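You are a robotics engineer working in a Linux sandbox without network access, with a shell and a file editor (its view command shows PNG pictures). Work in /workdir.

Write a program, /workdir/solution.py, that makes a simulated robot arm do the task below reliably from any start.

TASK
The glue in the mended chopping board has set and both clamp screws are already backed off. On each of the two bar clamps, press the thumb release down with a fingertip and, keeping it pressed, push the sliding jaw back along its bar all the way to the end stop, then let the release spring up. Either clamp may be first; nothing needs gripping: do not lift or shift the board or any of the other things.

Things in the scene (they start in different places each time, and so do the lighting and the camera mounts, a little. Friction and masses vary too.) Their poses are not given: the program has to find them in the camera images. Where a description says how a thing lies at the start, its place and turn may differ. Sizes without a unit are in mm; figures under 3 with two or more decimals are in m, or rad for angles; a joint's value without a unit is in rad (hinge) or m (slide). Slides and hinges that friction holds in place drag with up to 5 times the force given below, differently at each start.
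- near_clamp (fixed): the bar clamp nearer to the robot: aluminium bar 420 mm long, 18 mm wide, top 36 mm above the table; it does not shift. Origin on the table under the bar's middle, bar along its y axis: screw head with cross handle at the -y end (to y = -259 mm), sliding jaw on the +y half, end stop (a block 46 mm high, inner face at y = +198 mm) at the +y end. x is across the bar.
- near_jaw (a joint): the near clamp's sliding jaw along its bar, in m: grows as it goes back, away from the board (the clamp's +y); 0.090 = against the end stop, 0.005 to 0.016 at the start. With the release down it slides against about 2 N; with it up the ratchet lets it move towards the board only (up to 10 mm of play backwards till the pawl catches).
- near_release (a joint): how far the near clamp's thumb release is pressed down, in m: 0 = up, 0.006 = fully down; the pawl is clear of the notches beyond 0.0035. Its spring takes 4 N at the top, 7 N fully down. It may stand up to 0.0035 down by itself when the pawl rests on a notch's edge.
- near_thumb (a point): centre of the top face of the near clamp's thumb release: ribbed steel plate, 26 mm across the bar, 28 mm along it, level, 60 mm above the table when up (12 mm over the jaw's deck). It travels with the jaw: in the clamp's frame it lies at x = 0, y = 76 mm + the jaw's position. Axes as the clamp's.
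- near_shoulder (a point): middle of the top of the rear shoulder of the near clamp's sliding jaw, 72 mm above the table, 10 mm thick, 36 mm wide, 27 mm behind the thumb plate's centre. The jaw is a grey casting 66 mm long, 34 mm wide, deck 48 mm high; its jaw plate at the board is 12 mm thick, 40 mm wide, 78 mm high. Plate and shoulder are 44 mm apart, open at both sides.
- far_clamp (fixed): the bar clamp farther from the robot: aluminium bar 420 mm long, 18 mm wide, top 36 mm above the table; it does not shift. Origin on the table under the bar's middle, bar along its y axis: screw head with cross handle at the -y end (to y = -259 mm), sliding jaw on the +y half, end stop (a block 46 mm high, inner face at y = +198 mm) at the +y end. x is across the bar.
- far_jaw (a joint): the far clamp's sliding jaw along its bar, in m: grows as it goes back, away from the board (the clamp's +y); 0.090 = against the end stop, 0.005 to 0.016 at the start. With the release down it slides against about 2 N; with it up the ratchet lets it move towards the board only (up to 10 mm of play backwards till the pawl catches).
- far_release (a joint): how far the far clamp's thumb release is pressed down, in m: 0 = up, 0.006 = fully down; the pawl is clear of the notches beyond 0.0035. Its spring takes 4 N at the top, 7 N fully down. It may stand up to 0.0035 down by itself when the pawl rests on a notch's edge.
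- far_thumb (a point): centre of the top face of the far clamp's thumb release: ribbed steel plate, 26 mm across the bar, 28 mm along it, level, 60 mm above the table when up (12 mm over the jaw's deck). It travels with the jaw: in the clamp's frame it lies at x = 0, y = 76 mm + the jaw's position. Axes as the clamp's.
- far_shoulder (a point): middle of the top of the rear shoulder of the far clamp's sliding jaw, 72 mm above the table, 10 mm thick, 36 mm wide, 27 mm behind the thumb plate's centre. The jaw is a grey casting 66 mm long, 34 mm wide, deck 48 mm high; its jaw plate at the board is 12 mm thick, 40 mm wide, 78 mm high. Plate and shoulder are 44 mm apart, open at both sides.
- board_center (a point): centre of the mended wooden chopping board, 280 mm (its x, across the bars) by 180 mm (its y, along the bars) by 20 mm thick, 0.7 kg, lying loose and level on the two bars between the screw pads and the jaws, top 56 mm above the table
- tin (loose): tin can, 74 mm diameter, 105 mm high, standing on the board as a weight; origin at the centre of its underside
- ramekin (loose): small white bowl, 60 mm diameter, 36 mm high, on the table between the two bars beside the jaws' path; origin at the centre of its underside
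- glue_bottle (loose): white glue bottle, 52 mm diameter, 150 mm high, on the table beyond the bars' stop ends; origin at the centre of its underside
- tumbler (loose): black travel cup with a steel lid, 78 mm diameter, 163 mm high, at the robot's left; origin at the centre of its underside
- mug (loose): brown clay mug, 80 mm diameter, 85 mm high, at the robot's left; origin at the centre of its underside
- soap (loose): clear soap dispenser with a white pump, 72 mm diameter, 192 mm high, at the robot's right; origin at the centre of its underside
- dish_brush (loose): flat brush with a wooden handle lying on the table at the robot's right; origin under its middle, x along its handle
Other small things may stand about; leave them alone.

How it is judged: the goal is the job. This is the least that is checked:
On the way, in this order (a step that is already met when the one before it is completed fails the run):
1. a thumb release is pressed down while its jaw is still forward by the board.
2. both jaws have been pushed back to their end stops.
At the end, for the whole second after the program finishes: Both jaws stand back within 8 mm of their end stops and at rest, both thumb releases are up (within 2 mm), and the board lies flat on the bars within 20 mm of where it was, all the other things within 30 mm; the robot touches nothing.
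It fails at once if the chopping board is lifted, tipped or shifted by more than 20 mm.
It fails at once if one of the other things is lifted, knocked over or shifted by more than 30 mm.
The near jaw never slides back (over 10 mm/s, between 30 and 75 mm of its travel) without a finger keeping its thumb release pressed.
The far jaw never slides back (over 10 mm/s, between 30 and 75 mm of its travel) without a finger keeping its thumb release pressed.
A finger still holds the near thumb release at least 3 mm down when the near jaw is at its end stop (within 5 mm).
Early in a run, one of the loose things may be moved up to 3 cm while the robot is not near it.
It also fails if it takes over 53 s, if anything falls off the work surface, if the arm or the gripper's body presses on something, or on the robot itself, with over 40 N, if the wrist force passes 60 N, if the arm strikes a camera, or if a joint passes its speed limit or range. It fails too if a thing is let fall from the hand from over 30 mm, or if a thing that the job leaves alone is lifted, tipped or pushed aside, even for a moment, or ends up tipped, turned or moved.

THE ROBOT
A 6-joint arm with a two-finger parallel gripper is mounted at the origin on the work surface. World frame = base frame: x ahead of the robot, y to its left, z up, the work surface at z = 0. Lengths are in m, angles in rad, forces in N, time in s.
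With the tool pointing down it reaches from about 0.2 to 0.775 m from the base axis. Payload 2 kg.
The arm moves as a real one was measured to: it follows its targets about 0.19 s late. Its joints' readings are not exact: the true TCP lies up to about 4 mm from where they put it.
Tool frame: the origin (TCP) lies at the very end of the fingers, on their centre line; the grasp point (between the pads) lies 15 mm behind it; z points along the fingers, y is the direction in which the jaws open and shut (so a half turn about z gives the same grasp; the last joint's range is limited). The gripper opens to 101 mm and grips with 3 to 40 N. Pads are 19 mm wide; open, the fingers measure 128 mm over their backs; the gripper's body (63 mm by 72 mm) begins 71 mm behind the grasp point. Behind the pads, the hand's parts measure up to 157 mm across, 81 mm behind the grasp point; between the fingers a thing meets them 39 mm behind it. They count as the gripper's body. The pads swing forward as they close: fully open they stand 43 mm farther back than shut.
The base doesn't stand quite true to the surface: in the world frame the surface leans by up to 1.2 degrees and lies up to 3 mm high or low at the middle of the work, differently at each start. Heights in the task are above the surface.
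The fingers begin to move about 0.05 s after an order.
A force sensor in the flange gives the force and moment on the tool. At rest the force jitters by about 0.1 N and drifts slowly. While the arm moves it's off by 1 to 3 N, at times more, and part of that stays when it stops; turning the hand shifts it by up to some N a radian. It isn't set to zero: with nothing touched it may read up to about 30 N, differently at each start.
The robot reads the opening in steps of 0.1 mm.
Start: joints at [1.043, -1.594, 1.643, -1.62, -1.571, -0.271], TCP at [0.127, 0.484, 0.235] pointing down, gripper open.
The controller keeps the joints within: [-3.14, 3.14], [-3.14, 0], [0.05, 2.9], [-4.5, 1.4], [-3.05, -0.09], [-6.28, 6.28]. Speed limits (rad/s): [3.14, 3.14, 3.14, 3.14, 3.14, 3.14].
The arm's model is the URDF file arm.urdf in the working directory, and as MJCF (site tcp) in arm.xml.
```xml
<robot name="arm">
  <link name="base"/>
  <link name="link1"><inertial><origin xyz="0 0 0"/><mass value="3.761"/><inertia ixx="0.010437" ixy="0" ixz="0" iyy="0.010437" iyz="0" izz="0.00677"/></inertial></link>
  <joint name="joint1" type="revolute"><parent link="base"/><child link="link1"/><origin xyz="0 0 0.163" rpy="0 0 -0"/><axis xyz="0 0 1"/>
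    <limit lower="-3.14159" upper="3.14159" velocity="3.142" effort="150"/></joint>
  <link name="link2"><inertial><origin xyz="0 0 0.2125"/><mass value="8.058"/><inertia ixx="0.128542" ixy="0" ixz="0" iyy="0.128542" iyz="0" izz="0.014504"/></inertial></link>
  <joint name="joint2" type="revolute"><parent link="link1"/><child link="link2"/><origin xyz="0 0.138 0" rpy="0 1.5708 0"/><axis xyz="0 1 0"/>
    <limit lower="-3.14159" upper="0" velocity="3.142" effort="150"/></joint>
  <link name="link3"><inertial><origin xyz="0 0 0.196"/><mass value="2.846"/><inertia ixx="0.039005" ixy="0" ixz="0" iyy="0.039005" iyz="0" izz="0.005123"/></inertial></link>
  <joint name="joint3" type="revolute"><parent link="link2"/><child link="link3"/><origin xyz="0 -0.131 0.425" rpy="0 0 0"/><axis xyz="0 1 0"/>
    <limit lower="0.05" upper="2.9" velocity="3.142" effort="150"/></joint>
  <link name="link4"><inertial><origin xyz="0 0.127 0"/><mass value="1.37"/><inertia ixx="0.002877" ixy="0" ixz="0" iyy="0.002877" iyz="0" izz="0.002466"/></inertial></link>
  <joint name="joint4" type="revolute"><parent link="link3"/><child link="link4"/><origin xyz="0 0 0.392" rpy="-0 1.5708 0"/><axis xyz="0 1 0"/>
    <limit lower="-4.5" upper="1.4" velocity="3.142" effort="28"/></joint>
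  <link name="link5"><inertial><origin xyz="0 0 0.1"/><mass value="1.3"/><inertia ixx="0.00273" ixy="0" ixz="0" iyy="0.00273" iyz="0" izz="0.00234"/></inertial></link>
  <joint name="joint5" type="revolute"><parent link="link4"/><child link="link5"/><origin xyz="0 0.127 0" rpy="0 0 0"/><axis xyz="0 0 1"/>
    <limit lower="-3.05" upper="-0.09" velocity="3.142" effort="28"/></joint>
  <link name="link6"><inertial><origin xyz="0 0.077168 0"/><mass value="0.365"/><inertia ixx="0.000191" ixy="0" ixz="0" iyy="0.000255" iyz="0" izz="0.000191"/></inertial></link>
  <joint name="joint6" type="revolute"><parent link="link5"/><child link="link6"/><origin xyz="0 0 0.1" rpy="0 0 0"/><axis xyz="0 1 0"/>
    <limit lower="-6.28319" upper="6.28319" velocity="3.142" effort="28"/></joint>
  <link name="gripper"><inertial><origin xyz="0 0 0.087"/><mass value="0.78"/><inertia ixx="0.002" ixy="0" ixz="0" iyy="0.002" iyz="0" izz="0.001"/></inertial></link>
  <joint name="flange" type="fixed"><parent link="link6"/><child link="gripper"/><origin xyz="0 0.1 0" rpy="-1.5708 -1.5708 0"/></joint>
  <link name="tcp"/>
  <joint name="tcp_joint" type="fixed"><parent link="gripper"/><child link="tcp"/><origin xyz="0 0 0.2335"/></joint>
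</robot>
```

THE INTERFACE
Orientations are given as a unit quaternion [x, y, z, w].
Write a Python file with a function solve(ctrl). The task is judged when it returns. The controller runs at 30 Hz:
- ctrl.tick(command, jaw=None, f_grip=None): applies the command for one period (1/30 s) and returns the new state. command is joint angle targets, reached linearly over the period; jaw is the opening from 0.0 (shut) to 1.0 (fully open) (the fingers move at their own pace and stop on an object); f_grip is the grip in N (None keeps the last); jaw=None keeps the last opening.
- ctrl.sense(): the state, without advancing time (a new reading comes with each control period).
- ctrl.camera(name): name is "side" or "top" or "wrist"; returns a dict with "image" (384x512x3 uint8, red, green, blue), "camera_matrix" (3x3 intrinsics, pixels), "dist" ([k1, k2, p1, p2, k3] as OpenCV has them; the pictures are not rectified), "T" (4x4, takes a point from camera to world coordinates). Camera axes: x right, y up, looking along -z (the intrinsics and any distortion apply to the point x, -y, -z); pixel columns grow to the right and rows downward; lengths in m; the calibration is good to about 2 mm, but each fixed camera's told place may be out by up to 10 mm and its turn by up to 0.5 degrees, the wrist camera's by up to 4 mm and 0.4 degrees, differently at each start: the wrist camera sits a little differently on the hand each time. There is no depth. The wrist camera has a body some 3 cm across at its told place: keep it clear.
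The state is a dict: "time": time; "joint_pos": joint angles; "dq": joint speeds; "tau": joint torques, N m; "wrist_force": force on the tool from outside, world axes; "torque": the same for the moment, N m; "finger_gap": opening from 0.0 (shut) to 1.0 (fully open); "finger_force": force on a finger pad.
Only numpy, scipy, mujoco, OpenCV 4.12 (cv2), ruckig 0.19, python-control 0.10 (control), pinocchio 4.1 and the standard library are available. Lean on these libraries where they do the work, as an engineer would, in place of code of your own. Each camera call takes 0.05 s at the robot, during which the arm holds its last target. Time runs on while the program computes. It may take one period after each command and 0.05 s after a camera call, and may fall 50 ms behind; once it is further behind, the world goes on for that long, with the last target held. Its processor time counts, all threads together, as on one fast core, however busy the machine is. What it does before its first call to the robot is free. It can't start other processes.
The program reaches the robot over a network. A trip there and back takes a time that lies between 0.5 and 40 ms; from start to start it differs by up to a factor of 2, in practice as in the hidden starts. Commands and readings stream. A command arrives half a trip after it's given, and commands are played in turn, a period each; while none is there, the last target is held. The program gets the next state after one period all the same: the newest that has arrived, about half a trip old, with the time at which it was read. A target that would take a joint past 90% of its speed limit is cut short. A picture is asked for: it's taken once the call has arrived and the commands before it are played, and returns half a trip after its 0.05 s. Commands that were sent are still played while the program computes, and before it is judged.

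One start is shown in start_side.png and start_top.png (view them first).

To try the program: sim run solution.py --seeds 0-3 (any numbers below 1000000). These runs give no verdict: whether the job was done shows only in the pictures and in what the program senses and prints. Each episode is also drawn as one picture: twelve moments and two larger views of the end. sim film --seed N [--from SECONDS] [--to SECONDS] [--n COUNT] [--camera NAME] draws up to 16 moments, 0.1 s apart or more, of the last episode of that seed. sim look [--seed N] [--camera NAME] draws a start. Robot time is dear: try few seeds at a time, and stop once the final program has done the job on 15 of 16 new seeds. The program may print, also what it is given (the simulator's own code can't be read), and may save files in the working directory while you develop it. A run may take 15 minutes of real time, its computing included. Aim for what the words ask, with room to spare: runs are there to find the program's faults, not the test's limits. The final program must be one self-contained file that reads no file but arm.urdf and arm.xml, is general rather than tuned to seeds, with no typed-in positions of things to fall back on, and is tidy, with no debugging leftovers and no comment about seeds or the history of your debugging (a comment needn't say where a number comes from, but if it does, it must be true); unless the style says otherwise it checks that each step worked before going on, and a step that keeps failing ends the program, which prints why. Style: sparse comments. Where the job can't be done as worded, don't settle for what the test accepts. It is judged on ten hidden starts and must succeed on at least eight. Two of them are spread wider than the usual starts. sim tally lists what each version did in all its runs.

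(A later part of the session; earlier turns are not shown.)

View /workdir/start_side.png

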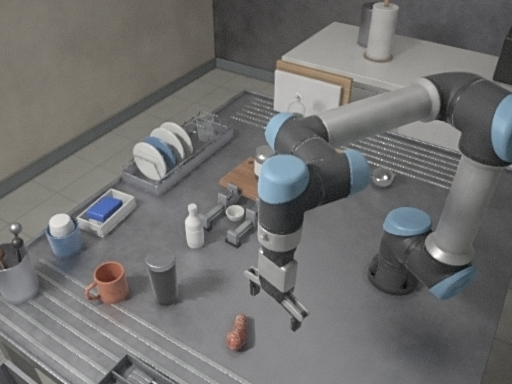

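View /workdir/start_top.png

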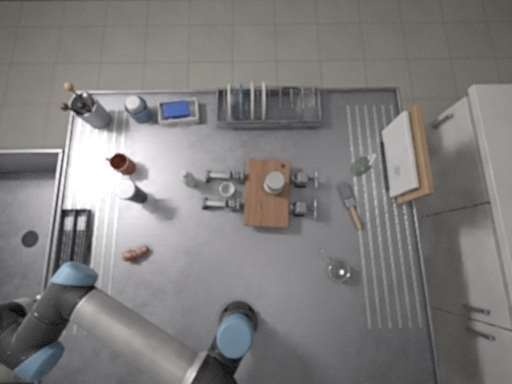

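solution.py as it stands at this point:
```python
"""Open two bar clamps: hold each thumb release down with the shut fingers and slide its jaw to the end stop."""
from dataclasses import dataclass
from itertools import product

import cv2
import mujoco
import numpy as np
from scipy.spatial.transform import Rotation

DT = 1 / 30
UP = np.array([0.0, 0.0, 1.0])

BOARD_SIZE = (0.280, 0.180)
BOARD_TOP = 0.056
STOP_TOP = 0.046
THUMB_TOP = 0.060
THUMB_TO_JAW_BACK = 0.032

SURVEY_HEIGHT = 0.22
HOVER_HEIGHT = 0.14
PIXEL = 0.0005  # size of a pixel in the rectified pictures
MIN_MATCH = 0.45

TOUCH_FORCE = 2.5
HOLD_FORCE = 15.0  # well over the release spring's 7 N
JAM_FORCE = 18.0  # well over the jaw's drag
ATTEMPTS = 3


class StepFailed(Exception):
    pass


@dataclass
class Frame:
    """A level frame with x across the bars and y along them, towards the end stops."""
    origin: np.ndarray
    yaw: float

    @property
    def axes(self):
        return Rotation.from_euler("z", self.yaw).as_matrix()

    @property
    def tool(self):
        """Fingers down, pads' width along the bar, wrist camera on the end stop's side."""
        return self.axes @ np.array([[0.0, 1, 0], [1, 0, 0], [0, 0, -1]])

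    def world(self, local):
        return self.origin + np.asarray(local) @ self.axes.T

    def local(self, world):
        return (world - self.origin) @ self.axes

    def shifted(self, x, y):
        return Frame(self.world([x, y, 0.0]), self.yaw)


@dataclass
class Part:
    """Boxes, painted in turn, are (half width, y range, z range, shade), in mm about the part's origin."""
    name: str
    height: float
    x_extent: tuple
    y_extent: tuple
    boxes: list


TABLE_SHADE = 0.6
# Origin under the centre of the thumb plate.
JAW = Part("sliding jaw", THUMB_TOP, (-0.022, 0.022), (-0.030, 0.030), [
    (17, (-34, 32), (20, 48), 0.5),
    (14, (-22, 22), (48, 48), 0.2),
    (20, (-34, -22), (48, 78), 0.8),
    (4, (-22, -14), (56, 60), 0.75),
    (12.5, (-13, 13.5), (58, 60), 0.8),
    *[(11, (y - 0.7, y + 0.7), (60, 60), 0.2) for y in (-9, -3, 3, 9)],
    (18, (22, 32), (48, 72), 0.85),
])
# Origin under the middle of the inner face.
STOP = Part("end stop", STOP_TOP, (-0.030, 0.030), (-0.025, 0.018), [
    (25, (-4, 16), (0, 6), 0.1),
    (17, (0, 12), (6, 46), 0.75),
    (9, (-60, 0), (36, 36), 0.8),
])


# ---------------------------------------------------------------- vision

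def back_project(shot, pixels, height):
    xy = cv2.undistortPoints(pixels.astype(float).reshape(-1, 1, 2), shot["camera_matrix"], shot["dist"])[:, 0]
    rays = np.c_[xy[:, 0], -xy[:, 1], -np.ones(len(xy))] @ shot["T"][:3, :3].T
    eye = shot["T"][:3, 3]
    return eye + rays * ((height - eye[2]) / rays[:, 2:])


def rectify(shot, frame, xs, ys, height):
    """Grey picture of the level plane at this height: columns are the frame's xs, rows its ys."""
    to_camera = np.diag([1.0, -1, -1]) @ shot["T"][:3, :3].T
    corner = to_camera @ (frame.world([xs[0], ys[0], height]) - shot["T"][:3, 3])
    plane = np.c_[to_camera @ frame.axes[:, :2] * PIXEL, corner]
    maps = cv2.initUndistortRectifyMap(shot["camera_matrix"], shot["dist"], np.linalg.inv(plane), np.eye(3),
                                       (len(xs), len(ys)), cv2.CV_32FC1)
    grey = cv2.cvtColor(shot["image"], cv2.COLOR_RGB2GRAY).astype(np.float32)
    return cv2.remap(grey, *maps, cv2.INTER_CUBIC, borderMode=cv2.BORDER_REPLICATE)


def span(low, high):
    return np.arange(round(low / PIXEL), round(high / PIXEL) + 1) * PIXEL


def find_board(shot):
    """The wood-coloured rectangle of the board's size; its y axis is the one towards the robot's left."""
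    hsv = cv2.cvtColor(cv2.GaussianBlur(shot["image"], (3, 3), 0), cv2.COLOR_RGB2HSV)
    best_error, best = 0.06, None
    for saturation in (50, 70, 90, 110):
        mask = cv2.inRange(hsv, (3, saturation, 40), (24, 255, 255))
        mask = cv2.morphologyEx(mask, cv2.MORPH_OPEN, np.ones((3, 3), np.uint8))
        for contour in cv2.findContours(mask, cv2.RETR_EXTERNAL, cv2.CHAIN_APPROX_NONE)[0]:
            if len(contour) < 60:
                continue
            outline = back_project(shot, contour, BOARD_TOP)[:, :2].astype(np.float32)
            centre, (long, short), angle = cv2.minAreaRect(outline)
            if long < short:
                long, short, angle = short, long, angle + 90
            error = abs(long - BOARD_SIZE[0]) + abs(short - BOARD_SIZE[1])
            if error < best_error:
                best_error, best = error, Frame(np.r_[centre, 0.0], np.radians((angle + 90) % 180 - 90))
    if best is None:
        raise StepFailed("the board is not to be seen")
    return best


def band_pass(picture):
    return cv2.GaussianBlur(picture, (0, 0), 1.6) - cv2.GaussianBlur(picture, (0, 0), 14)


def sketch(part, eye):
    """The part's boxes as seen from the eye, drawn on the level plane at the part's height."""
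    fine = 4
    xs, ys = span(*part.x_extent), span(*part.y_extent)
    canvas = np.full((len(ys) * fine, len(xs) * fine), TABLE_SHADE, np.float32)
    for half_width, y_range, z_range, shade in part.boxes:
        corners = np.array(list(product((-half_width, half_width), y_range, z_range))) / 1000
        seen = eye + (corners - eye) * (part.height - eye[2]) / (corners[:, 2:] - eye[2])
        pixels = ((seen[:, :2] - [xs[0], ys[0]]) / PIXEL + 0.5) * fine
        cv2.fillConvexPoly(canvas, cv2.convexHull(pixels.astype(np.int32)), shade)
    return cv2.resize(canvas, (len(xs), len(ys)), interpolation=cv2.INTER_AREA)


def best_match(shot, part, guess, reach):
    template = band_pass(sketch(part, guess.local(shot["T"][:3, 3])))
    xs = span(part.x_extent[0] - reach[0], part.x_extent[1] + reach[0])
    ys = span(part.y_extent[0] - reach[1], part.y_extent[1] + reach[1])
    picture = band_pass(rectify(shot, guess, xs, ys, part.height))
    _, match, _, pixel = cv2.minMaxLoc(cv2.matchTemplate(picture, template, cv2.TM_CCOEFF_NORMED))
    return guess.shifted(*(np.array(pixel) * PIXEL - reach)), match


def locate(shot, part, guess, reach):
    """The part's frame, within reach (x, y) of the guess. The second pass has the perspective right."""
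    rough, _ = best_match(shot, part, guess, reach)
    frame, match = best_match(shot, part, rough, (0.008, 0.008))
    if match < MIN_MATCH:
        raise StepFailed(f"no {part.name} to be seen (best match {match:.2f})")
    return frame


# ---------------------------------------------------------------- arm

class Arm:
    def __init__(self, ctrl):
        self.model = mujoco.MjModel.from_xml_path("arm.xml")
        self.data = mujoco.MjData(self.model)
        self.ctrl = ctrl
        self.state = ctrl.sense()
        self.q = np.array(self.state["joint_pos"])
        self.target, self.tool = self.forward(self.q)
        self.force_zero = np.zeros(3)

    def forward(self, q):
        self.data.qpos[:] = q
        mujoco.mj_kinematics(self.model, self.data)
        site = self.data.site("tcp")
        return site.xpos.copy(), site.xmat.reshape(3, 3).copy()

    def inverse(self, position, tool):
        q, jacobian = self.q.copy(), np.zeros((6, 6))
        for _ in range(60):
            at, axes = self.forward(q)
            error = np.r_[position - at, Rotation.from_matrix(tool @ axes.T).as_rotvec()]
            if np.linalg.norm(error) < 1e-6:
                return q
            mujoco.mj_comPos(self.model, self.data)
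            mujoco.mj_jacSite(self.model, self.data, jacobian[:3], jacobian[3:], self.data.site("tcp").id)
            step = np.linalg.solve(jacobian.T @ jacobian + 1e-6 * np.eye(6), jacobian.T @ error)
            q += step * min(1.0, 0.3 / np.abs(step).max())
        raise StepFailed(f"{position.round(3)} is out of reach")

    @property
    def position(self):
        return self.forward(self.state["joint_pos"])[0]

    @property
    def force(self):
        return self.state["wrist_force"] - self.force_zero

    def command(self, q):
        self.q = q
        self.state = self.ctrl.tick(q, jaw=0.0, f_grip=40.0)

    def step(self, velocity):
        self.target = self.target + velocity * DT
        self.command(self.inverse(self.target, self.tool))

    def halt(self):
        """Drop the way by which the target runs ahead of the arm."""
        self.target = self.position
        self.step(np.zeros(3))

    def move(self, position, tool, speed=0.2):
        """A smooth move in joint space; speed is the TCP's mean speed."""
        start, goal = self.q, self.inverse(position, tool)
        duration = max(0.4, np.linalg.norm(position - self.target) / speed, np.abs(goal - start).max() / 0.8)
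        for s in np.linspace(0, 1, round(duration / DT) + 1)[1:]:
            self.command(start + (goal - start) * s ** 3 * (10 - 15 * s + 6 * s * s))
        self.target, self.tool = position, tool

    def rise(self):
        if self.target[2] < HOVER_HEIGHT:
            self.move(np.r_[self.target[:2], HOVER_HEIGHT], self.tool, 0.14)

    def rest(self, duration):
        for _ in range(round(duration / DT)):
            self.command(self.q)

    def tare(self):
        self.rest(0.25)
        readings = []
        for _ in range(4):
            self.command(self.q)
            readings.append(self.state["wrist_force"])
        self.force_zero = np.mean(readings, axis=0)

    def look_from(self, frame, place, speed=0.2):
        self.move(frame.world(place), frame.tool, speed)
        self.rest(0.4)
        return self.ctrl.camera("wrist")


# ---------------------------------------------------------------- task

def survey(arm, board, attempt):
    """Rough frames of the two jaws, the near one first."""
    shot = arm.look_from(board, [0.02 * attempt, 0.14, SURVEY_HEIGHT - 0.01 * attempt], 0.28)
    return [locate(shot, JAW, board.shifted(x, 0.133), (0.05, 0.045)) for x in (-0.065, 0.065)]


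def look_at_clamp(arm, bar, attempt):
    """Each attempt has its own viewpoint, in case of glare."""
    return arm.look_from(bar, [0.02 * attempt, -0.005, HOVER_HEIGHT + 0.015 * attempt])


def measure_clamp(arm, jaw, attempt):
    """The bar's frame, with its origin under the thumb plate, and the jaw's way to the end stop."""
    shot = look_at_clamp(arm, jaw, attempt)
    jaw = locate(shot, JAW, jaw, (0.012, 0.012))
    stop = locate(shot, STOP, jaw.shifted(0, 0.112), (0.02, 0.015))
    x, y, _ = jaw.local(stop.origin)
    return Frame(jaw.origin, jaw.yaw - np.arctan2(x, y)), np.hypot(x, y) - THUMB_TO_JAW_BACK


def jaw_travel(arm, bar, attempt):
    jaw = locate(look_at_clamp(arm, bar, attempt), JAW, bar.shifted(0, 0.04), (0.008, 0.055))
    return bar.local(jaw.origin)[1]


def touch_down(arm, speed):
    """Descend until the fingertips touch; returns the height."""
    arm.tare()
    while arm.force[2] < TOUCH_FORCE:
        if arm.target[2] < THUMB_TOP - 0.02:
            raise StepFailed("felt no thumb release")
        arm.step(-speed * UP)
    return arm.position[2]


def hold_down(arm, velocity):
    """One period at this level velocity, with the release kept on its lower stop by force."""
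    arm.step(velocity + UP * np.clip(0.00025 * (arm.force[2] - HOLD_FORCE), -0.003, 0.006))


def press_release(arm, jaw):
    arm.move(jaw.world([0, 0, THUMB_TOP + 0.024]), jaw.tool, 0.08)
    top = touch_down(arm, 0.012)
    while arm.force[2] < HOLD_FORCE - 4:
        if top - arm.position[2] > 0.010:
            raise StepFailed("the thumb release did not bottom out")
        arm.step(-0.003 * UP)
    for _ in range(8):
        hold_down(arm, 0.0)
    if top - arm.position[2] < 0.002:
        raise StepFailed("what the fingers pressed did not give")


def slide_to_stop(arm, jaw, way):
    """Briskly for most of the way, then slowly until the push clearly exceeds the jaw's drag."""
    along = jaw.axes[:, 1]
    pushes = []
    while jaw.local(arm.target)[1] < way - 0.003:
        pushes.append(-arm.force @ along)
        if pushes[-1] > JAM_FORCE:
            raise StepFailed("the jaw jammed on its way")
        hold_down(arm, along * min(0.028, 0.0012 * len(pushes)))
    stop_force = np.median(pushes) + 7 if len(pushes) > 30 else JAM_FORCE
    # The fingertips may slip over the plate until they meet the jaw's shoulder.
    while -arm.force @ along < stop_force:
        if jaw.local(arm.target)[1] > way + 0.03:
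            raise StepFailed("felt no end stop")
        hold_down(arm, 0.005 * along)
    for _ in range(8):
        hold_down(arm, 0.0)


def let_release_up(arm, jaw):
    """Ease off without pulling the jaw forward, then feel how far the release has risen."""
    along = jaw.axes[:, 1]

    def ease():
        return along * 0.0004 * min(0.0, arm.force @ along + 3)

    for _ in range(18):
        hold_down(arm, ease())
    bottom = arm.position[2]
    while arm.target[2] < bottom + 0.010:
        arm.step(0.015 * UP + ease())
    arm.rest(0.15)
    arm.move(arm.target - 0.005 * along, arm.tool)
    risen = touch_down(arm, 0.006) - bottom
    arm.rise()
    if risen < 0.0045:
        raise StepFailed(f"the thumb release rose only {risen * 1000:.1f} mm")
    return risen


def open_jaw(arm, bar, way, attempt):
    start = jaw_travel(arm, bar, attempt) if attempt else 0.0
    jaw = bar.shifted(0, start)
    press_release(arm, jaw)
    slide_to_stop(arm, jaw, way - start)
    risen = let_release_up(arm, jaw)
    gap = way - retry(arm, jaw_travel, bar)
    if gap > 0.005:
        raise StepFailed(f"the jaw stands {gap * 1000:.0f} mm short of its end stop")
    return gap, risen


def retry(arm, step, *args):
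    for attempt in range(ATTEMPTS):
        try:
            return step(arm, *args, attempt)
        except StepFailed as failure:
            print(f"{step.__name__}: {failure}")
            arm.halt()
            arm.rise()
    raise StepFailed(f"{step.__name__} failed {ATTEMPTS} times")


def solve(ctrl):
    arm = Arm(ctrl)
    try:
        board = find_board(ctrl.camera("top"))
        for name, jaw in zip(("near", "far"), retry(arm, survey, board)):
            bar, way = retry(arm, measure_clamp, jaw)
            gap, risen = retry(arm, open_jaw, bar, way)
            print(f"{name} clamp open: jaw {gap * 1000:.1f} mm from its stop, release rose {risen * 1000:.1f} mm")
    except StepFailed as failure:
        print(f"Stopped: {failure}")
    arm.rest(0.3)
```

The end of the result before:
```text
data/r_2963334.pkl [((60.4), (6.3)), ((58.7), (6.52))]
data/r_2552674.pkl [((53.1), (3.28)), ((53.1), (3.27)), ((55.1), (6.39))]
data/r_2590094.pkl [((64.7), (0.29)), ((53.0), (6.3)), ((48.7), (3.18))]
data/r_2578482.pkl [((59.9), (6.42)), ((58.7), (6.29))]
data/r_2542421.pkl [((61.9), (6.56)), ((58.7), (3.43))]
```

```bash
cd /workdir; python - <<'E'
s=open('solution.py').read()
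s=s.replace("top - arm.position[2] < 0.002:","top - arm.position[2] < 0.0015:").replace("THUMB_TOP - 0.02:","THUMB_TOP - 0.026:")
s=s.replace('''lower stop by force."""
''','''lower stop by force."""
    if arm.force[2] < 1.5:
        raise StepFailed("the fingers lost the thumb release")
''')
s=s.replace("    if top - arm.position[2] < 0.0015:","    # A pawl resting on a notch's edge leaves only part of the stroke.\n    if top - arm.position[2] < 0.0015:")
open('solution.py','w').write(s)
E
cat solution.py; sim run solution.py --seeds 1000-1003
```

```text
"""Open two bar clamps: hold each thumb release down with the shut fingers and slide its jaw to the end stop."""
from dataclasses import dataclass
from itertools import product

import cv2
import mujoco
import numpy as np
from scipy.spatial.transform import Rotation

DT = 1 / 30
UP = np.array([0.0, 0.0, 1.0])

BOARD_SIZE = (0.280, 0.180)
BOARD_TOP = 0.056
STOP_TOP = 0.046
THUMB_TOP = 0.060
THUMB_TO_JAW_BACK = 0.032

SURVEY_HEIGHT = 0.22
HOVER_HEIGHT = 0.14
PIXEL = 0.0005  # size of a pixel in the rectified pictures
MIN_MATCH = 0.45

TOUCH_FORCE = 2.5
HOLD_FORCE = 15.0  # well over the release spring's 7 N
JAM_FORCE = 18.0  # well over the jaw's drag
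ATTEMPTS = 3


class StepFailed(Exception):
    pass


@dataclass
class Frame:
    """A level frame with x across the bars and y along them, towards the end stops."""
    origin: np.ndarray
    yaw: float

    @property
    def axes(self):
        return Rotation.from_euler("z", self.yaw).as_matrix()

    @property
    def tool(self):
        """Fingers down, pads' width along the bar, wrist camera on the end stop's side."""
        return self.axes @ np.array([[0.0, 1, 0], [1, 0, 0], [0, 0, -1]])

    def world(self, local):
        return self.origin + np.asarray(local) @ self.axes.T

    def local(self, world):
        return (world - self.origin) @ self.axes

    def shifted(self, x, y):
        return Frame(self.world([x, y, 0.0]), self.yaw)


@dataclass
class Part:
    """Boxes, painted in turn, are (half width, y range, z range, shade), in mm about the part's origin."""
    name: str
    height: float
    x_extent: tuple
    y_extent: tuple
    boxes: list


TABLE_SHADE = 0.6
# Origin under the centre of the thumb plate.
JAW = Part("sliding jaw", THUMB_TOP, (-0.022, 0.022), (-0.030, 0.030), [
    (17, (-34, 32), (20, 48), 0.5),
    (14, (-22, 22), (48, 48), 0.2),
    (20, (-34, -22), (48, 78), 0.8),
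    (4, (-22, -14), (56, 60), 0.75),
    (12.5, (-13, 13.5), (58, 60), 0.8),
    *[(11, (y - 0.7, y + 0.7), (60, 60), 0.2) for y in (-9, -3, 3, 9)],
    (18, (22, 32), (48, 72), 0.85),
])
# Origin under the middle of the inner face.
STOP = Part("end stop", STOP_TOP, (-0.030, 0.030), (-0.025, 0.018), [
    (25, (-4, 16), (0, 6), 0.1),
    (17, (0, 12), (6, 46), 0.75),
    (9, (-60, 0), (36, 36), 0.8),
])


# ---------------------------------------------------------------- vision

def back_project(shot, pixels, height):
    xy = cv2.undistortPoints(pixels.astype(float).reshape(-1, 1, 2), shot["camera_matrix"], shot["dist"])[:, 0]
    rays = np.c_[xy[:, 0], -xy[:, 1], -np.ones(len(xy))] @ shot["T"][:3, :3].T
    eye = shot["T"][:3, 3]
    return eye + rays * ((height - eye[2]) / rays[:, 2:])


def rectify(shot, frame, xs, ys, height):
    """Grey picture of the level plane at this height: columns are the frame's xs, rows its ys."""
    to_camera = np.diag([1.0, -1, -1]) @ shot["T"][:3, :3].T
    corner = to_camera @ (frame.world([xs[0], ys[0], height]) - shot["T"][:3, 3])
    plane = np.c_[to_camera @ frame.axes[:, :2] * PIXEL, corner]
    maps = cv2.initUndistortRectifyMap(shot["camera_matrix"], shot["dist"], np.linalg.inv(plane), np.eye(3),
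                                       (len(xs), len(ys)), cv2.CV_32FC1)
    grey = cv2.cvtColor(shot["image"], cv2.COLOR_RGB2GRAY).astype(np.float32)
    return cv2.remap(grey, *maps, cv2.INTER_CUBIC, borderMode=cv2.BORDER_REPLICATE)


def span(low, high):
    return np.arange(round(low / PIXEL), round(high / PIXEL) + 1) * PIXEL


def find_board(shot):
    """The wood-coloured rectangle of the board's size; its y axis is the one towards the robot's left."""
    hsv = cv2.cvtColor(cv2.GaussianBlur(shot["image"], (3, 3), 0), cv2.COLOR_RGB2HSV)
    best_error, best = 0.06, None
    for saturation in (50, 70, 90, 110):
        mask = cv2.inRange(hsv, (3, saturation, 40), (24, 255, 255))
        mask = cv2.morphologyEx(mask, cv2.MORPH_OPEN, np.ones((3, 3), np.uint8))
        for contour in cv2.findContours(mask, cv2.RETR_EXTERNAL, cv2.CHAIN_APPROX_NONE)[0]:
            if len(contour) < 60:
                continue
            outline = back_project(shot, contour, BOARD_TOP)[:, :2].astype(np.float32)
            centre, (long, short), angle = cv2.minAreaRect(outline)
            if long < short:
                long, short, angle = short, long, angle + 90
            error = abs(long - BOARD_SIZE[0]) + abs(short - BOARD_SIZE[1])
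            if error < best_error:
                best_error, best = error, Frame(np.r_[centre, 0.0], np.radians((angle + 90) % 180 - 90))
    if best is None:
        raise StepFailed("the board is not to be seen")
    return best


def band_pass(picture):
    return cv2.GaussianBlur(picture, (0, 0), 1.6) - cv2.GaussianBlur(picture, (0, 0), 14)


def sketch(part, eye):
    """The part's boxes as seen from the eye, drawn on the level plane at the part's height."""
    fine = 4
    xs, ys = span(*part.x_extent), span(*part.y_extent)
    canvas = np.full((len(ys) * fine, len(xs) * fine), TABLE_SHADE, np.float32)
    for half_width, y_range, z_range, shade in part.boxes:
        corners = np.array(list(product((-half_width, half_width), y_range, z_range))) / 1000
        seen = eye + (corners - eye) * (part.height - eye[2]) / (corners[:, 2:] - eye[2])
        pixels = ((seen[:, :2] - [xs[0], ys[0]]) / PIXEL + 0.5) * fine
        cv2.fillConvexPoly(canvas, cv2.convexHull(pixels.astype(np.int32)), shade)
    return cv2.resize(canvas, (len(xs), len(ys)), interpolation=cv2.INTER_AREA)


def best_match(shot, part, guess, reach):
    template = band_pass(sketch(part, guess.local(shot["T"][:3, 3])))
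    xs = span(part.x_extent[0] - reach[0], part.x_extent[1] + reach[0])
    ys = span(part.y_extent[0] - reach[1], part.y_extent[1] + reach[1])
    picture = band_pass(rectify(shot, guess, xs, ys, part.height))
    _, match, _, pixel = cv2.minMaxLoc(cv2.matchTemplate(picture, template, cv2.TM_CCOEFF_NORMED))
    return guess.shifted(*(np.array(pixel) * PIXEL - reach)), match


def locate(shot, part, guess, reach):
    """The part's frame, within reach (x, y) of the guess. The second pass has the perspective right."""
    rough, _ = best_match(shot, part, guess, reach)
    frame, match = best_match(shot, part, rough, (0.008, 0.008))
    if match < MIN_MATCH:
        raise StepFailed(f"no {part.name} to be seen (best match {match:.2f})")
    return frame


# ---------------------------------------------------------------- arm

class Arm:
    def __init__(self, ctrl):
        self.model = mujoco.MjModel.from_xml_path("arm.xml")
        self.data = mujoco.MjData(self.model)
        self.ctrl = ctrl
        self.state = ctrl.sense()
        self.q = np.array(self.state["joint_pos"])
        self.target, self.tool = self.forward(self.q)
        self.force_zero = np.zeros(3)

    def forward(self, q):
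        self.data.qpos[:] = q
        mujoco.mj_kinematics(self.model, self.data)
        site = self.data.site("tcp")
        return site.xpos.copy(), site.xmat.reshape(3, 3).copy()

    def inverse(self, position, tool):
        q, jacobian = self.q.copy(), np.zeros((6, 6))
        for _ in range(60):
            at, axes = self.forward(q)
            error = np.r_[position - at, Rotation.from_matrix(tool @ axes.T).as_rotvec()]
            if np.linalg.norm(error) < 1e-6:
                return q
            mujoco.mj_comPos(self.model, self.data)
            mujoco.mj_jacSite(self.model, self.data, jacobian[:3], jacobian[3:], self.data.site("tcp").id)
            step = np.linalg.solve(jacobian.T @ jacobian + 1e-6 * np.eye(6), jacobian.T @ error)
            q += step * min(1.0, 0.3 / np.abs(step).max())
        raise StepFailed(f"{position.round(3)} is out of reach")

    @property
    def position(self):
        return self.forward(self.state["joint_pos"])[0]

    @property
    def force(self):
        return self.state["wrist_force"] - self.force_zero

    def command(self, q):
        self.q = q
        self.state = self.ctrl.tick(q, jaw=0.0, f_grip=40.0)

    def step(self, velocity):
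        self.target = self.target + velocity * DT
        self.command(self.inverse(self.target, self.tool))

    def halt(self):
        """Drop the way by which the target runs ahead of the arm."""
        self.target = self.position
        self.step(np.zeros(3))

    def move(self, position, tool, speed=0.2):
        """A smooth move in joint space; speed is the TCP's mean speed."""
        start, goal = self.q, self.inverse(position, tool)
        duration = max(0.4, np.linalg.norm(position - self.target) / speed, np.abs(goal - start).max() / 0.8)
        for s in np.linspace(0, 1, round(duration / DT) + 1)[1:]:
            self.command(start + (goal - start) * s ** 3 * (10 - 15 * s + 6 * s * s))
        self.target, self.tool = position, tool

    def rise(self):
        if self.target[2] < HOVER_HEIGHT:
            self.move(np.r_[self.target[:2], HOVER_HEIGHT], self.tool, 0.14)

    def rest(self, duration):
        for _ in range(round(duration / DT)):
            self.command(self.q)

    def tare(self):
        self.rest(0.25)
        readings = []
        for _ in range(4):
            self.command(self.q)
            readings.append(self.state["wrist_force"])
        self.force_zero = np.mean(readings, axis=0)

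    def look_from(self, frame, place, speed=0.2):
        self.move(frame.world(place), frame.tool, speed)
        self.rest(0.4)
        return self.ctrl.camera("wrist")


# ---------------------------------------------------------------- task

def survey(arm, board, attempt):
    """Rough frames of the two jaws, the near one first."""
    shot = arm.look_from(board, [0.02 * attempt, 0.14, SURVEY_HEIGHT - 0.01 * attempt], 0.28)
    return [locate(shot, JAW, board.shifted(x, 0.133), (0.05, 0.045)) for x in (-0.065, 0.065)]


def look_at_clamp(arm, bar, attempt):
    """Each attempt has its own viewpoint, in case of glare."""
    return arm.look_from(bar, [0.02 * attempt, -0.005, HOVER_HEIGHT + 0.015 * attempt])


def measure_clamp(arm, jaw, attempt):
    """The bar's frame, with its origin under the thumb plate, and the jaw's way to the end stop."""
    shot = look_at_clamp(arm, jaw, attempt)
    jaw = locate(shot, JAW, jaw, (0.012, 0.012))
    stop = locate(shot, STOP, jaw.shifted(0, 0.112), (0.02, 0.015))
    x, y, _ = jaw.local(stop.origin)
    return Frame(jaw.origin, jaw.yaw - np.arctan2(x, y)), np.hypot(x, y) - THUMB_TO_JAW_BACK


def jaw_travel(arm, bar, attempt):
    jaw = locate(look_at_clamp(arm, bar, attempt), JAW, bar.shifted(0, 0.04), (0.008, 0.055))
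    return bar.local(jaw.origin)[1]


def touch_down(arm, speed):
    """Descend until the fingertips touch; returns the height."""
    arm.tare()
    while arm.force[2] < TOUCH_FORCE:
        if arm.target[2] < THUMB_TOP - 0.026:
            raise StepFailed("felt no thumb release")
        arm.step(-speed * UP)
    return arm.position[2]


def hold_down(arm, velocity):
    """One period at this level velocity, with the release kept on its lower stop by force."""
    if arm.force[2] < 1.5:
        raise StepFailed("the fingers lost the thumb release")
    arm.step(velocity + UP * np.clip(0.00025 * (arm.force[2] - HOLD_FORCE), -0.003, 0.006))


def press_release(arm, jaw):
    arm.move(jaw.world([0, 0, THUMB_TOP + 0.024]), jaw.tool, 0.08)
    top = touch_down(arm, 0.012)
    while arm.force[2] < HOLD_FORCE - 4:
        if top - arm.position[2] > 0.010:
            raise StepFailed("the thumb release did not bottom out")
        arm.step(-0.003 * UP)
    for _ in range(8):
        hold_down(arm, 0.0)
    # A pawl resting on a notch's edge leaves only part of the stroke.
    if top - arm.position[2] < 0.0015:
        raise StepFailed("what the fingers pressed did not give")


def slide_to_stop(arm, jaw, way):
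    """Briskly for most of the way, then slowly until the push clearly exceeds the jaw's drag."""
    along = jaw.axes[:, 1]
    pushes = []
    while jaw.local(arm.target)[1] < way - 0.003:
        pushes.append(-arm.force @ along)
        if pushes[-1] > JAM_FORCE:
            raise StepFailed("the jaw jammed on its way")
        hold_down(arm, along * min(0.028, 0.0012 * len(pushes)))
    stop_force = np.median(pushes) + 7 if len(pushes) > 30 else JAM_FORCE
    # The fingertips may slip over the plate until they meet the jaw's shoulder.
    while -arm.force @ along < stop_force:
        if jaw.local(arm.target)[1] > way + 0.03:
            raise StepFailed("felt no end stop")
        hold_down(arm, 0.005 * along)
    for _ in range(8):
        hold_down(arm, 0.0)


def let_release_up(arm, jaw):
    """Ease off without pulling the jaw forward, then feel how far the release has risen."""
    along = jaw.axes[:, 1]

    def ease():
        return along * 0.0004 * min(0.0, arm.force @ along + 3)

    for _ in range(18):
        hold_down(arm, ease())
    bottom = arm.position[2]
    while arm.target[2] < bottom + 0.010:
        arm.step(0.015 * UP + ease())
    arm.rest(0.15)
    arm.move(arm.target - 0.005 * along, arm.tool)
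    risen = touch_down(arm, 0.006) - bottom
    arm.rise()
    if risen < 0.0045:
        raise StepFailed(f"the thumb release rose only {risen * 1000:.1f} mm")
    return risen


def open_jaw(arm, bar, way, attempt):
    start = jaw_travel(arm, bar, attempt) if attempt else 0.0
    jaw = bar.shifted(0, start)
    press_release(arm, jaw)
    slide_to_stop(arm, jaw, way - start)
    risen = let_release_up(arm, jaw)
    gap = way - retry(arm, jaw_travel, bar)
    if gap > 0.005:
        raise StepFailed(f"the jaw stands {gap * 1000:.0f} mm short of its end stop")
    return gap, risen


def retry(arm, step, *args):
    for attempt in range(ATTEMPTS):
        try:
            return step(arm, *args, attempt)
        except StepFailed as failure:
            print(f"{step.__name__}: {failure}")
            arm.halt()
            arm.rise()
    raise StepFailed(f"{step.__name__} failed {ATTEMPTS} times")


def solve(ctrl):
    arm = Arm(ctrl)
    try:
        board = find_board(ctrl.camera("top"))
        for name, jaw in zip(("near", "far"), retry(arm, survey, board)):
            bar, way = retry(arm, measure_clamp, jaw)
            gap, risen = retry(arm, open_jaw, bar, way)
            print(f"{name} clamp open: jaw {gap * 1000:.1f} mm from its stop, release rose {risen * 1000:.1f} mm")
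    except StepFailed as failure:
        print(f"Stopped: {failure}")
    arm.rest(0.3)
seed 1000: ran (37.58 s)
  peaks (forces smoothed over 0.04 s; joint_speed as a share of its limit): {'wrist_N': 24.92, 'joint_speed': 0.33}
  printed:
    near clamp open: jaw -0.5 mm from its stop, release rose 6.8 mm
    far clamp open: jaw 0.0 mm from its stop, release rose 6.8 mm
seed 1001: ran (35.18 s)
  peaks (forces smoothed over 0.04 s; joint_speed as a share of its limit): {'wrist_N': 20.16, 'joint_speed': 0.39}
  printed:
    near clamp open: jaw 1.0 mm from its stop, release rose 6.5 mm
    far clamp open: jaw 0.5 mm from its stop, release rose 6.7 mm
seed 1002: ran (34.95 s)
  peaks (forces smoothed over 0.04 s; joint_speed as a share of its limit): {'wrist_N': 18.96, 'joint_speed': 0.38}
  printed:
    near clamp open: jaw 1.0 mm from its stop, release rose 6.6 mm
    far clamp open: jaw 0.5 mm from its stop, release rose 6.6 mm
seed 1003: ran (34.22 s)
  peaks (forces smoothed over 0.04 s; joint_speed as a share of its limit): {'wrist_N': 22.84, 'joint_speed': 0.35}
  printed:
    near clamp open: jaw 1.0 mm from its stop, release rose 6.5 mm
    far clamp open: jaw 1.0 mm from its stop, release rose 6.7 mm
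seed 1000 drawn, picture: /workdir/pics/film_14_1000.png
seed 1001 drawn, picture: /workdir/pics/film_14_1001.png
seed 1002 drawn, picture: /workdir/pics/film_14_1002.png
seed 1003 drawn, picture: /workdir/pics/film_14_1003.png
4 run
```

```bash
cd /workdir; sim run solution.py --seeds 1004-1009 | grep -v drawn
```

```text
seed 1004: ran (37.39 s)
  peaks (forces smoothed over 0.04 s; joint_speed as a share of its limit): {'wrist_N': 27.9, 'joint_speed': 0.31}
  printed:
    near clamp open: jaw 1.6 mm from its stop, release rose 6.7 mm
    far clamp open: jaw 1.6 mm from its stop, release rose 6.6 mm
seed 1005: ran (35.32 s)
  peaks (forces smoothed over 0.04 s; joint_speed as a share of its limit): {'wrist_N': 26.8, 'joint_speed': 0.3}
  printed:
    near clamp open: jaw 2.0 mm from its stop, release rose 6.6 mm
    far clamp open: jaw 2.0 mm from its stop, release rose 6.7 mm
seed 1006: ran (33.67 s)
  peaks (forces smoothed over 0.04 s; joint_speed as a share of its limit): {'wrist_N': 24.27, 'joint_speed': 0.31}
  printed:
    near clamp open: jaw 1.6 mm from its stop, release rose 6.4 mm
    far clamp open: jaw 2.0 mm from its stop, release rose 6.6 mm
seed 1007: ran (35.08 s)
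  peaks (forces smoothed over 0.04 s; joint_speed as a share of its limit): {'wrist_N': 24.28, 'joint_speed': 0.29}
  printed:
    near clamp open: jaw 0.5 mm from its stop, release rose 6.5 mm
    far clamp open: jaw 0.5 mm from its stop, release rose 6.6 mm
seed 1008: ran (36.09 s)
  peaks (forces smoothed over 0.04 s; joint_speed as a share of its limit): {'wrist_N': 26.19, 'joint_speed': 0.46}
  printed:
    near clamp open: jaw 1.5 mm from its stop, release rose 6.9 mm
    far clamp open: jaw 1.0 mm from its stop, release rose 6.7 mm
seed 1009: ran (38.33 s)
  peaks (forces smoothed over 0.04 s; joint_speed as a share of its limit): {'wrist_N': 27.29, 'joint_speed': 0.32}
  printed:
    near clamp open: jaw 1.0 mm from its stop, release rose 6.8 mm
    far clamp open: jaw 1.5 mm from its stop, release rose 6.7 mm
6 run
```

```bash
cd /workdir; sim run solution.py --seeds 1010-1015 | grep -v drawn; sim tally; python -c "
import cv2,glob,numpy as np
ims=[cv2.resize(cv2.imread(glob.glob(f'pics/film_*_{s}.png')[0])[675:],(900,338),interpolation=cv2.INTER_AREA) for s in range(1000,1016)]
for k in (0,1): cv2.imwrite(f'm{k}.png',np.vstack([np.hstack(ims[i:i+2]) for i in range(8*k,8*k+8,2)]))"
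```

View /workdir/m0.png

View /workdir/m1.png

```text
seed 1010: ran (36.89 s)
  peaks (forces smoothed over 0.04 s; joint_speed as a share of its limit): {'wrist_N': 28.49, 'joint_speed': 0.44}
  printed:
    near clamp open: jaw 1.0 mm from its stop, release rose 6.6 mm
    far clamp open: jaw 1.0 mm from its stop, release rose 6.8 mm
seed 1011: ran (36.08 s)
  peaks (forces smoothed over 0.04 s; joint_speed as a share of its limit): {'wrist_N': 24.77, 'joint_speed': 0.44}
  printed:
    near clamp open: jaw 1.5 mm from its stop, release rose 6.5 mm
    far clamp open: jaw 1.5 mm from its stop, release rose 6.8 mm
seed 1012: ran (36.66 s)
  peaks (forces smoothed over 0.04 s; joint_speed as a share of its limit): {'wrist_N': 21.74, 'joint_speed': 0.35}
  printed:
    near clamp open: jaw 0.0 mm from its stop, release rose 6.8 mm
    far clamp open: jaw 0.0 mm from its stop, release rose 6.8 mm
seed 1013: ran (36.7 s)
  peaks (forces smoothed over 0.04 s; joint_speed as a share of its limit): {'wrist_N': 19.47, 'joint_speed': 0.42}
  printed:
    near clamp open: jaw 1.0 mm from its stop, release rose 6.7 mm
    far clamp open: jaw 1.5 mm from its stop, release rose 6.7 mm
seed 1014: ran (34.75 s)
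  peaks (forces smoothed over 0.04 s; joint_speed as a share of its limit): {'wrist_N': 20.49, 'joint_speed': 0.46}
  printed:
    near clamp open: jaw 0.0 mm from its stop, release rose 6.7 mm
    far clamp open: jaw 0.0 mm from its stop, release rose 6.7 mm
seed 1015: ran (32.37 s)
  peaks (forces smoothed over 0.04 s; joint_speed as a share of its limit): {'wrist_N': 24.41, 'joint_speed': 0.31}
  printed:
    near clamp open: jaw 2.0 mm from its stop, release rose 6.4 mm
    far clamp open: jaw 2.0 mm from its stop, release rose 6.5 mm
6 run
version 1, probe.py: 1 runs, on seeds 0; peak wrist force 0 N, highest fall 0 mm, largest shift of a thing to be left alone 0 mm
version 2, probe.py: 2 runs, on seeds 2-3; peak wrist force 1 N, highest fall 0 mm, largest shift of a thing to be left alone 0 mm
version 3, dev.py: 1 runs, on seeds 3; peak wrist force 26 N, highest fall 0 mm, largest shift of a thing to be left alone 0 mm
version 4, dev.py: 3 runs, on seeds 4-6; peak wrist force 26 N, highest fall 0 mm, largest shift of a thing to be left alone 0 mm
version 5, dev.py: 1 runs, on seeds 6; peak wrist force 26 N, highest fall 0 mm, largest shift of a thing to be left alone 0 mm
version 6, dev1.py: 1 runs, on seeds 22; peak wrist force 24 N, highest fall 0 mm, largest shift of a thing to be left alone 0 mm
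version 7, dev2.py: 1 runs, on seeds 37; peak wrist force 37 N, highest fall 0 mm, largest shift of a thing to be left alone 0 mm
version 8, solution.py as it stands: 16 runs, on seeds 1000-1015; peak wrist force 28 N, highest fall 0 mm, largest shift of a thing to be left alone 0 mm
```

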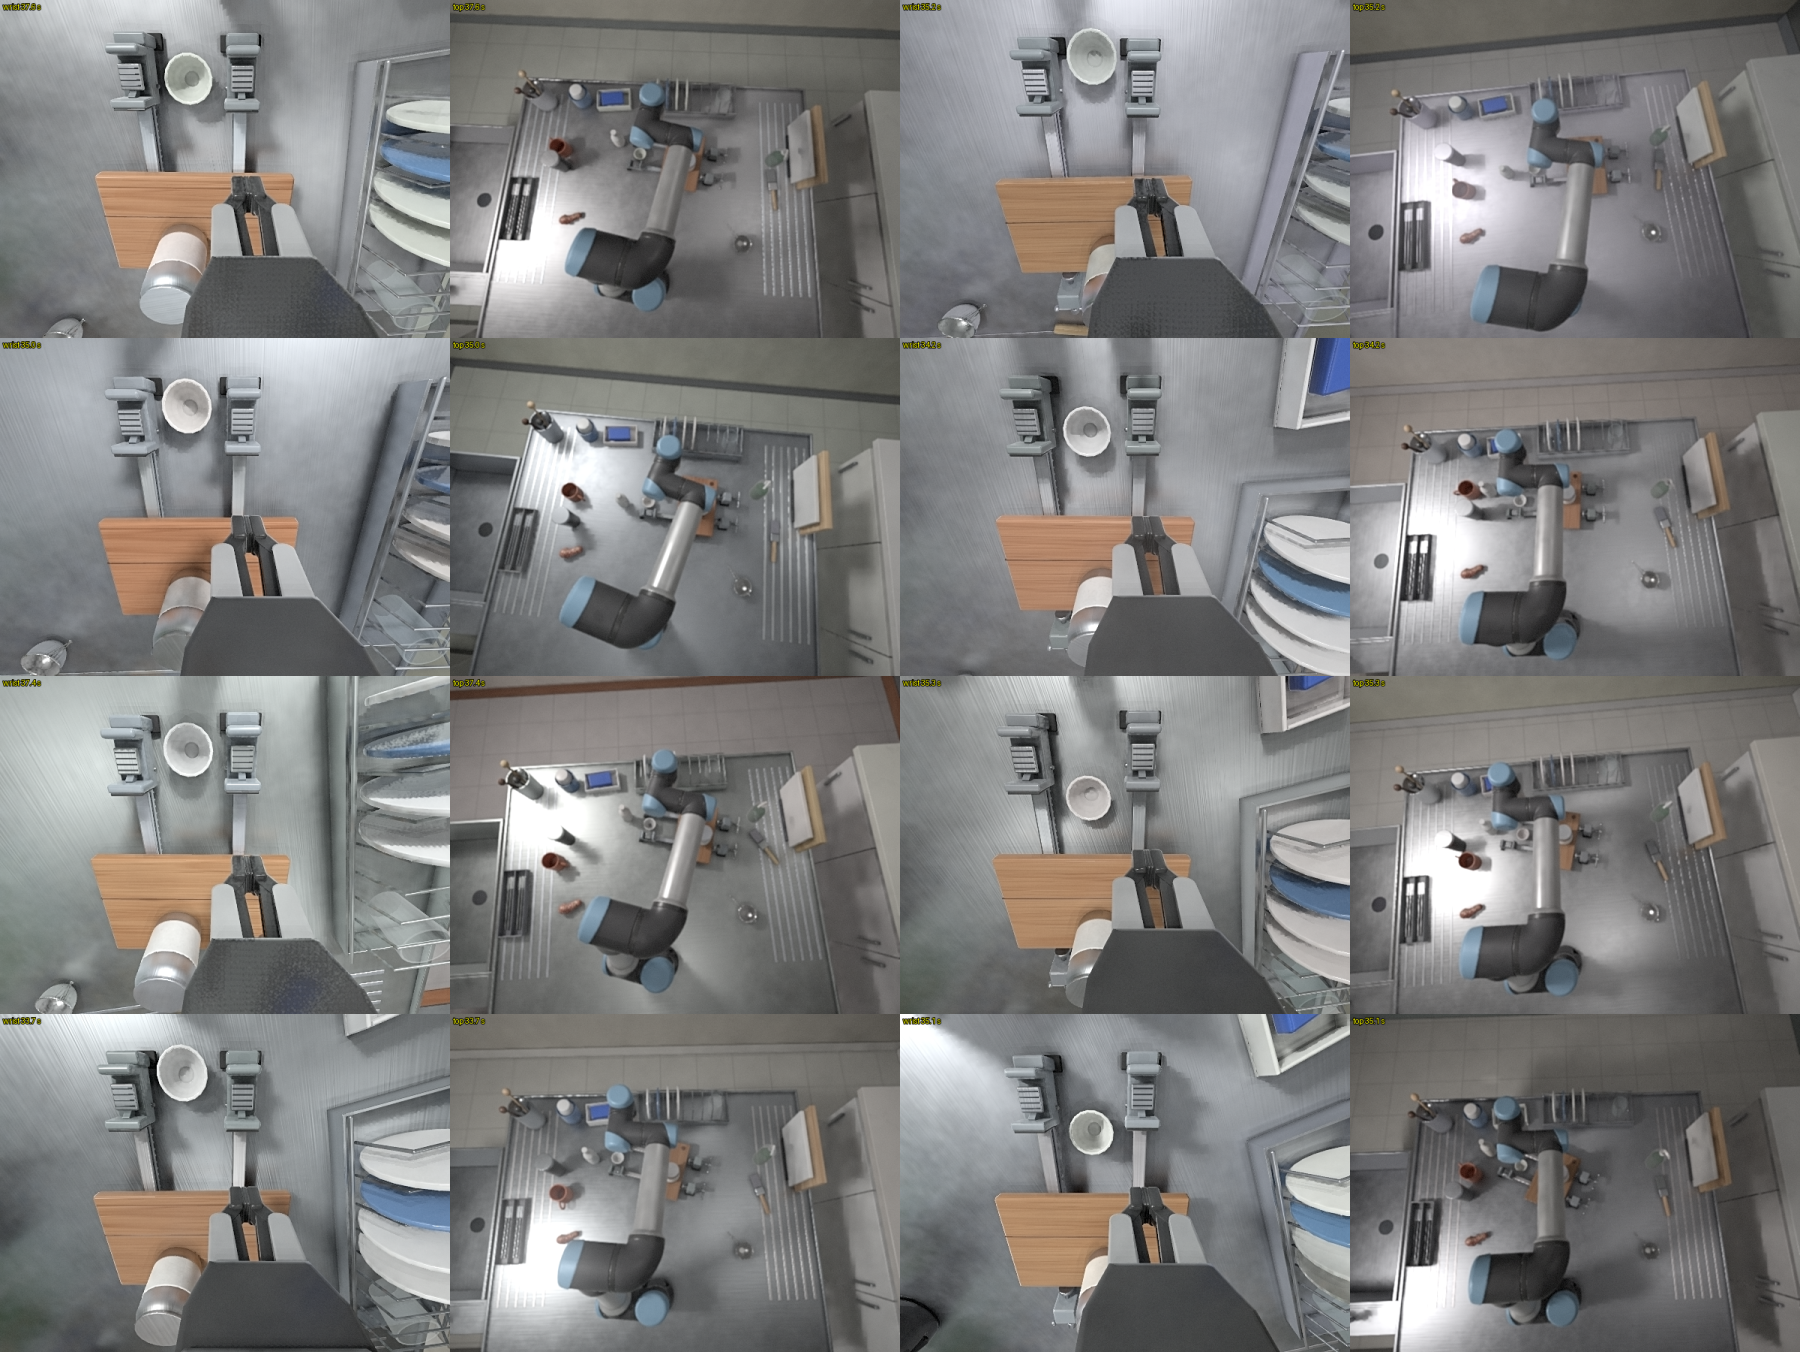

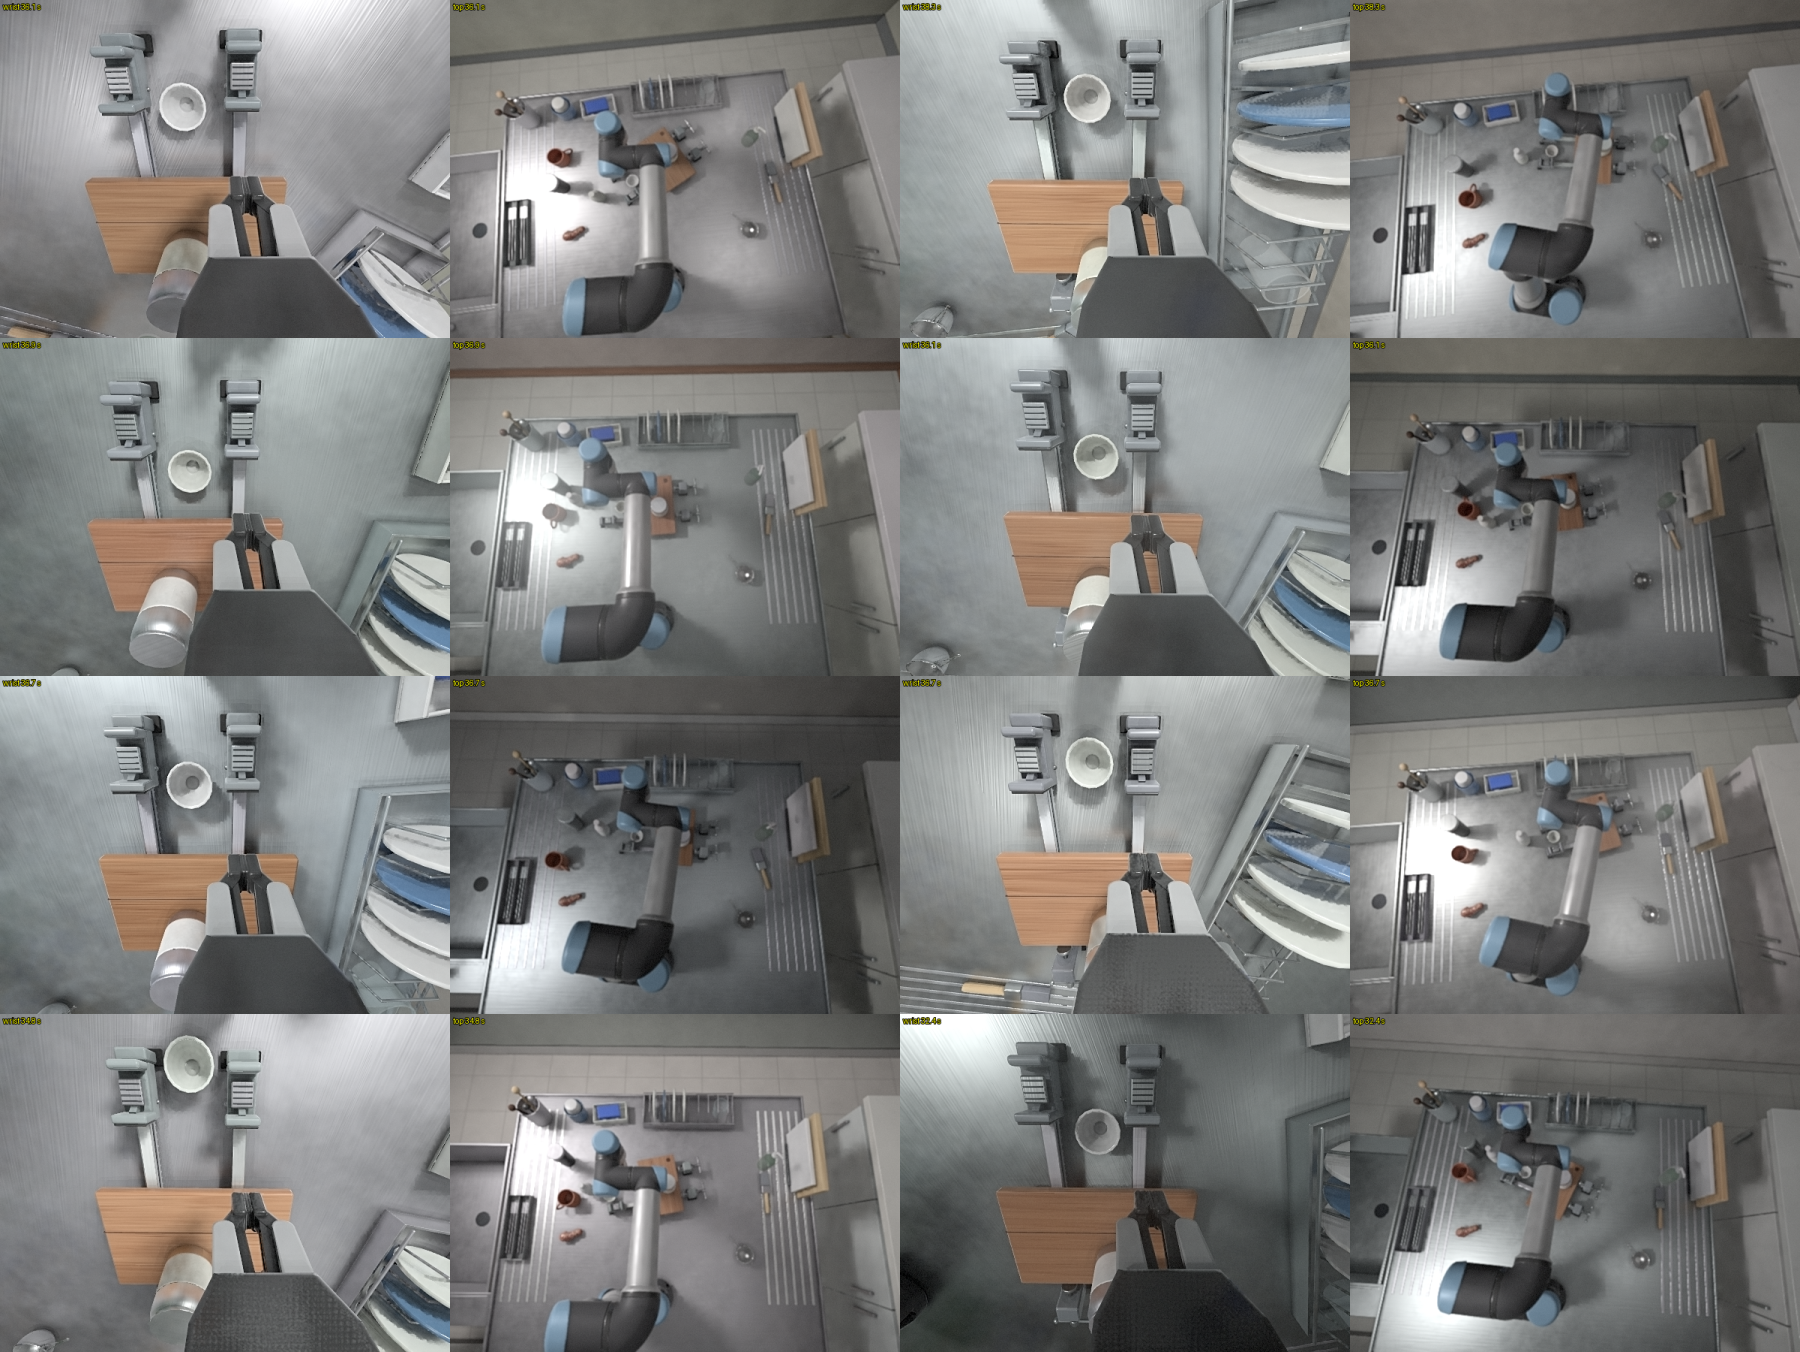

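```bash
cd /workdir; rm -rf data __pycache__ probe.py o.py v.py v2.py vb.py an.py st.py plot.py wrap.py dev*.py f1.txt f2.txt m.png m0.png m1.png; ls; sim tally | tail -1
```

```text
arm.urdf
arm.xml
pics
solution.py
start_side.png
start_top.png
version 8, solution.py as it stands: 16 runs, on seeds 1000-1015; peak wrist force 28 N, highest fall 0 mm, largest shift of a thing to be left alone 0 mm
```

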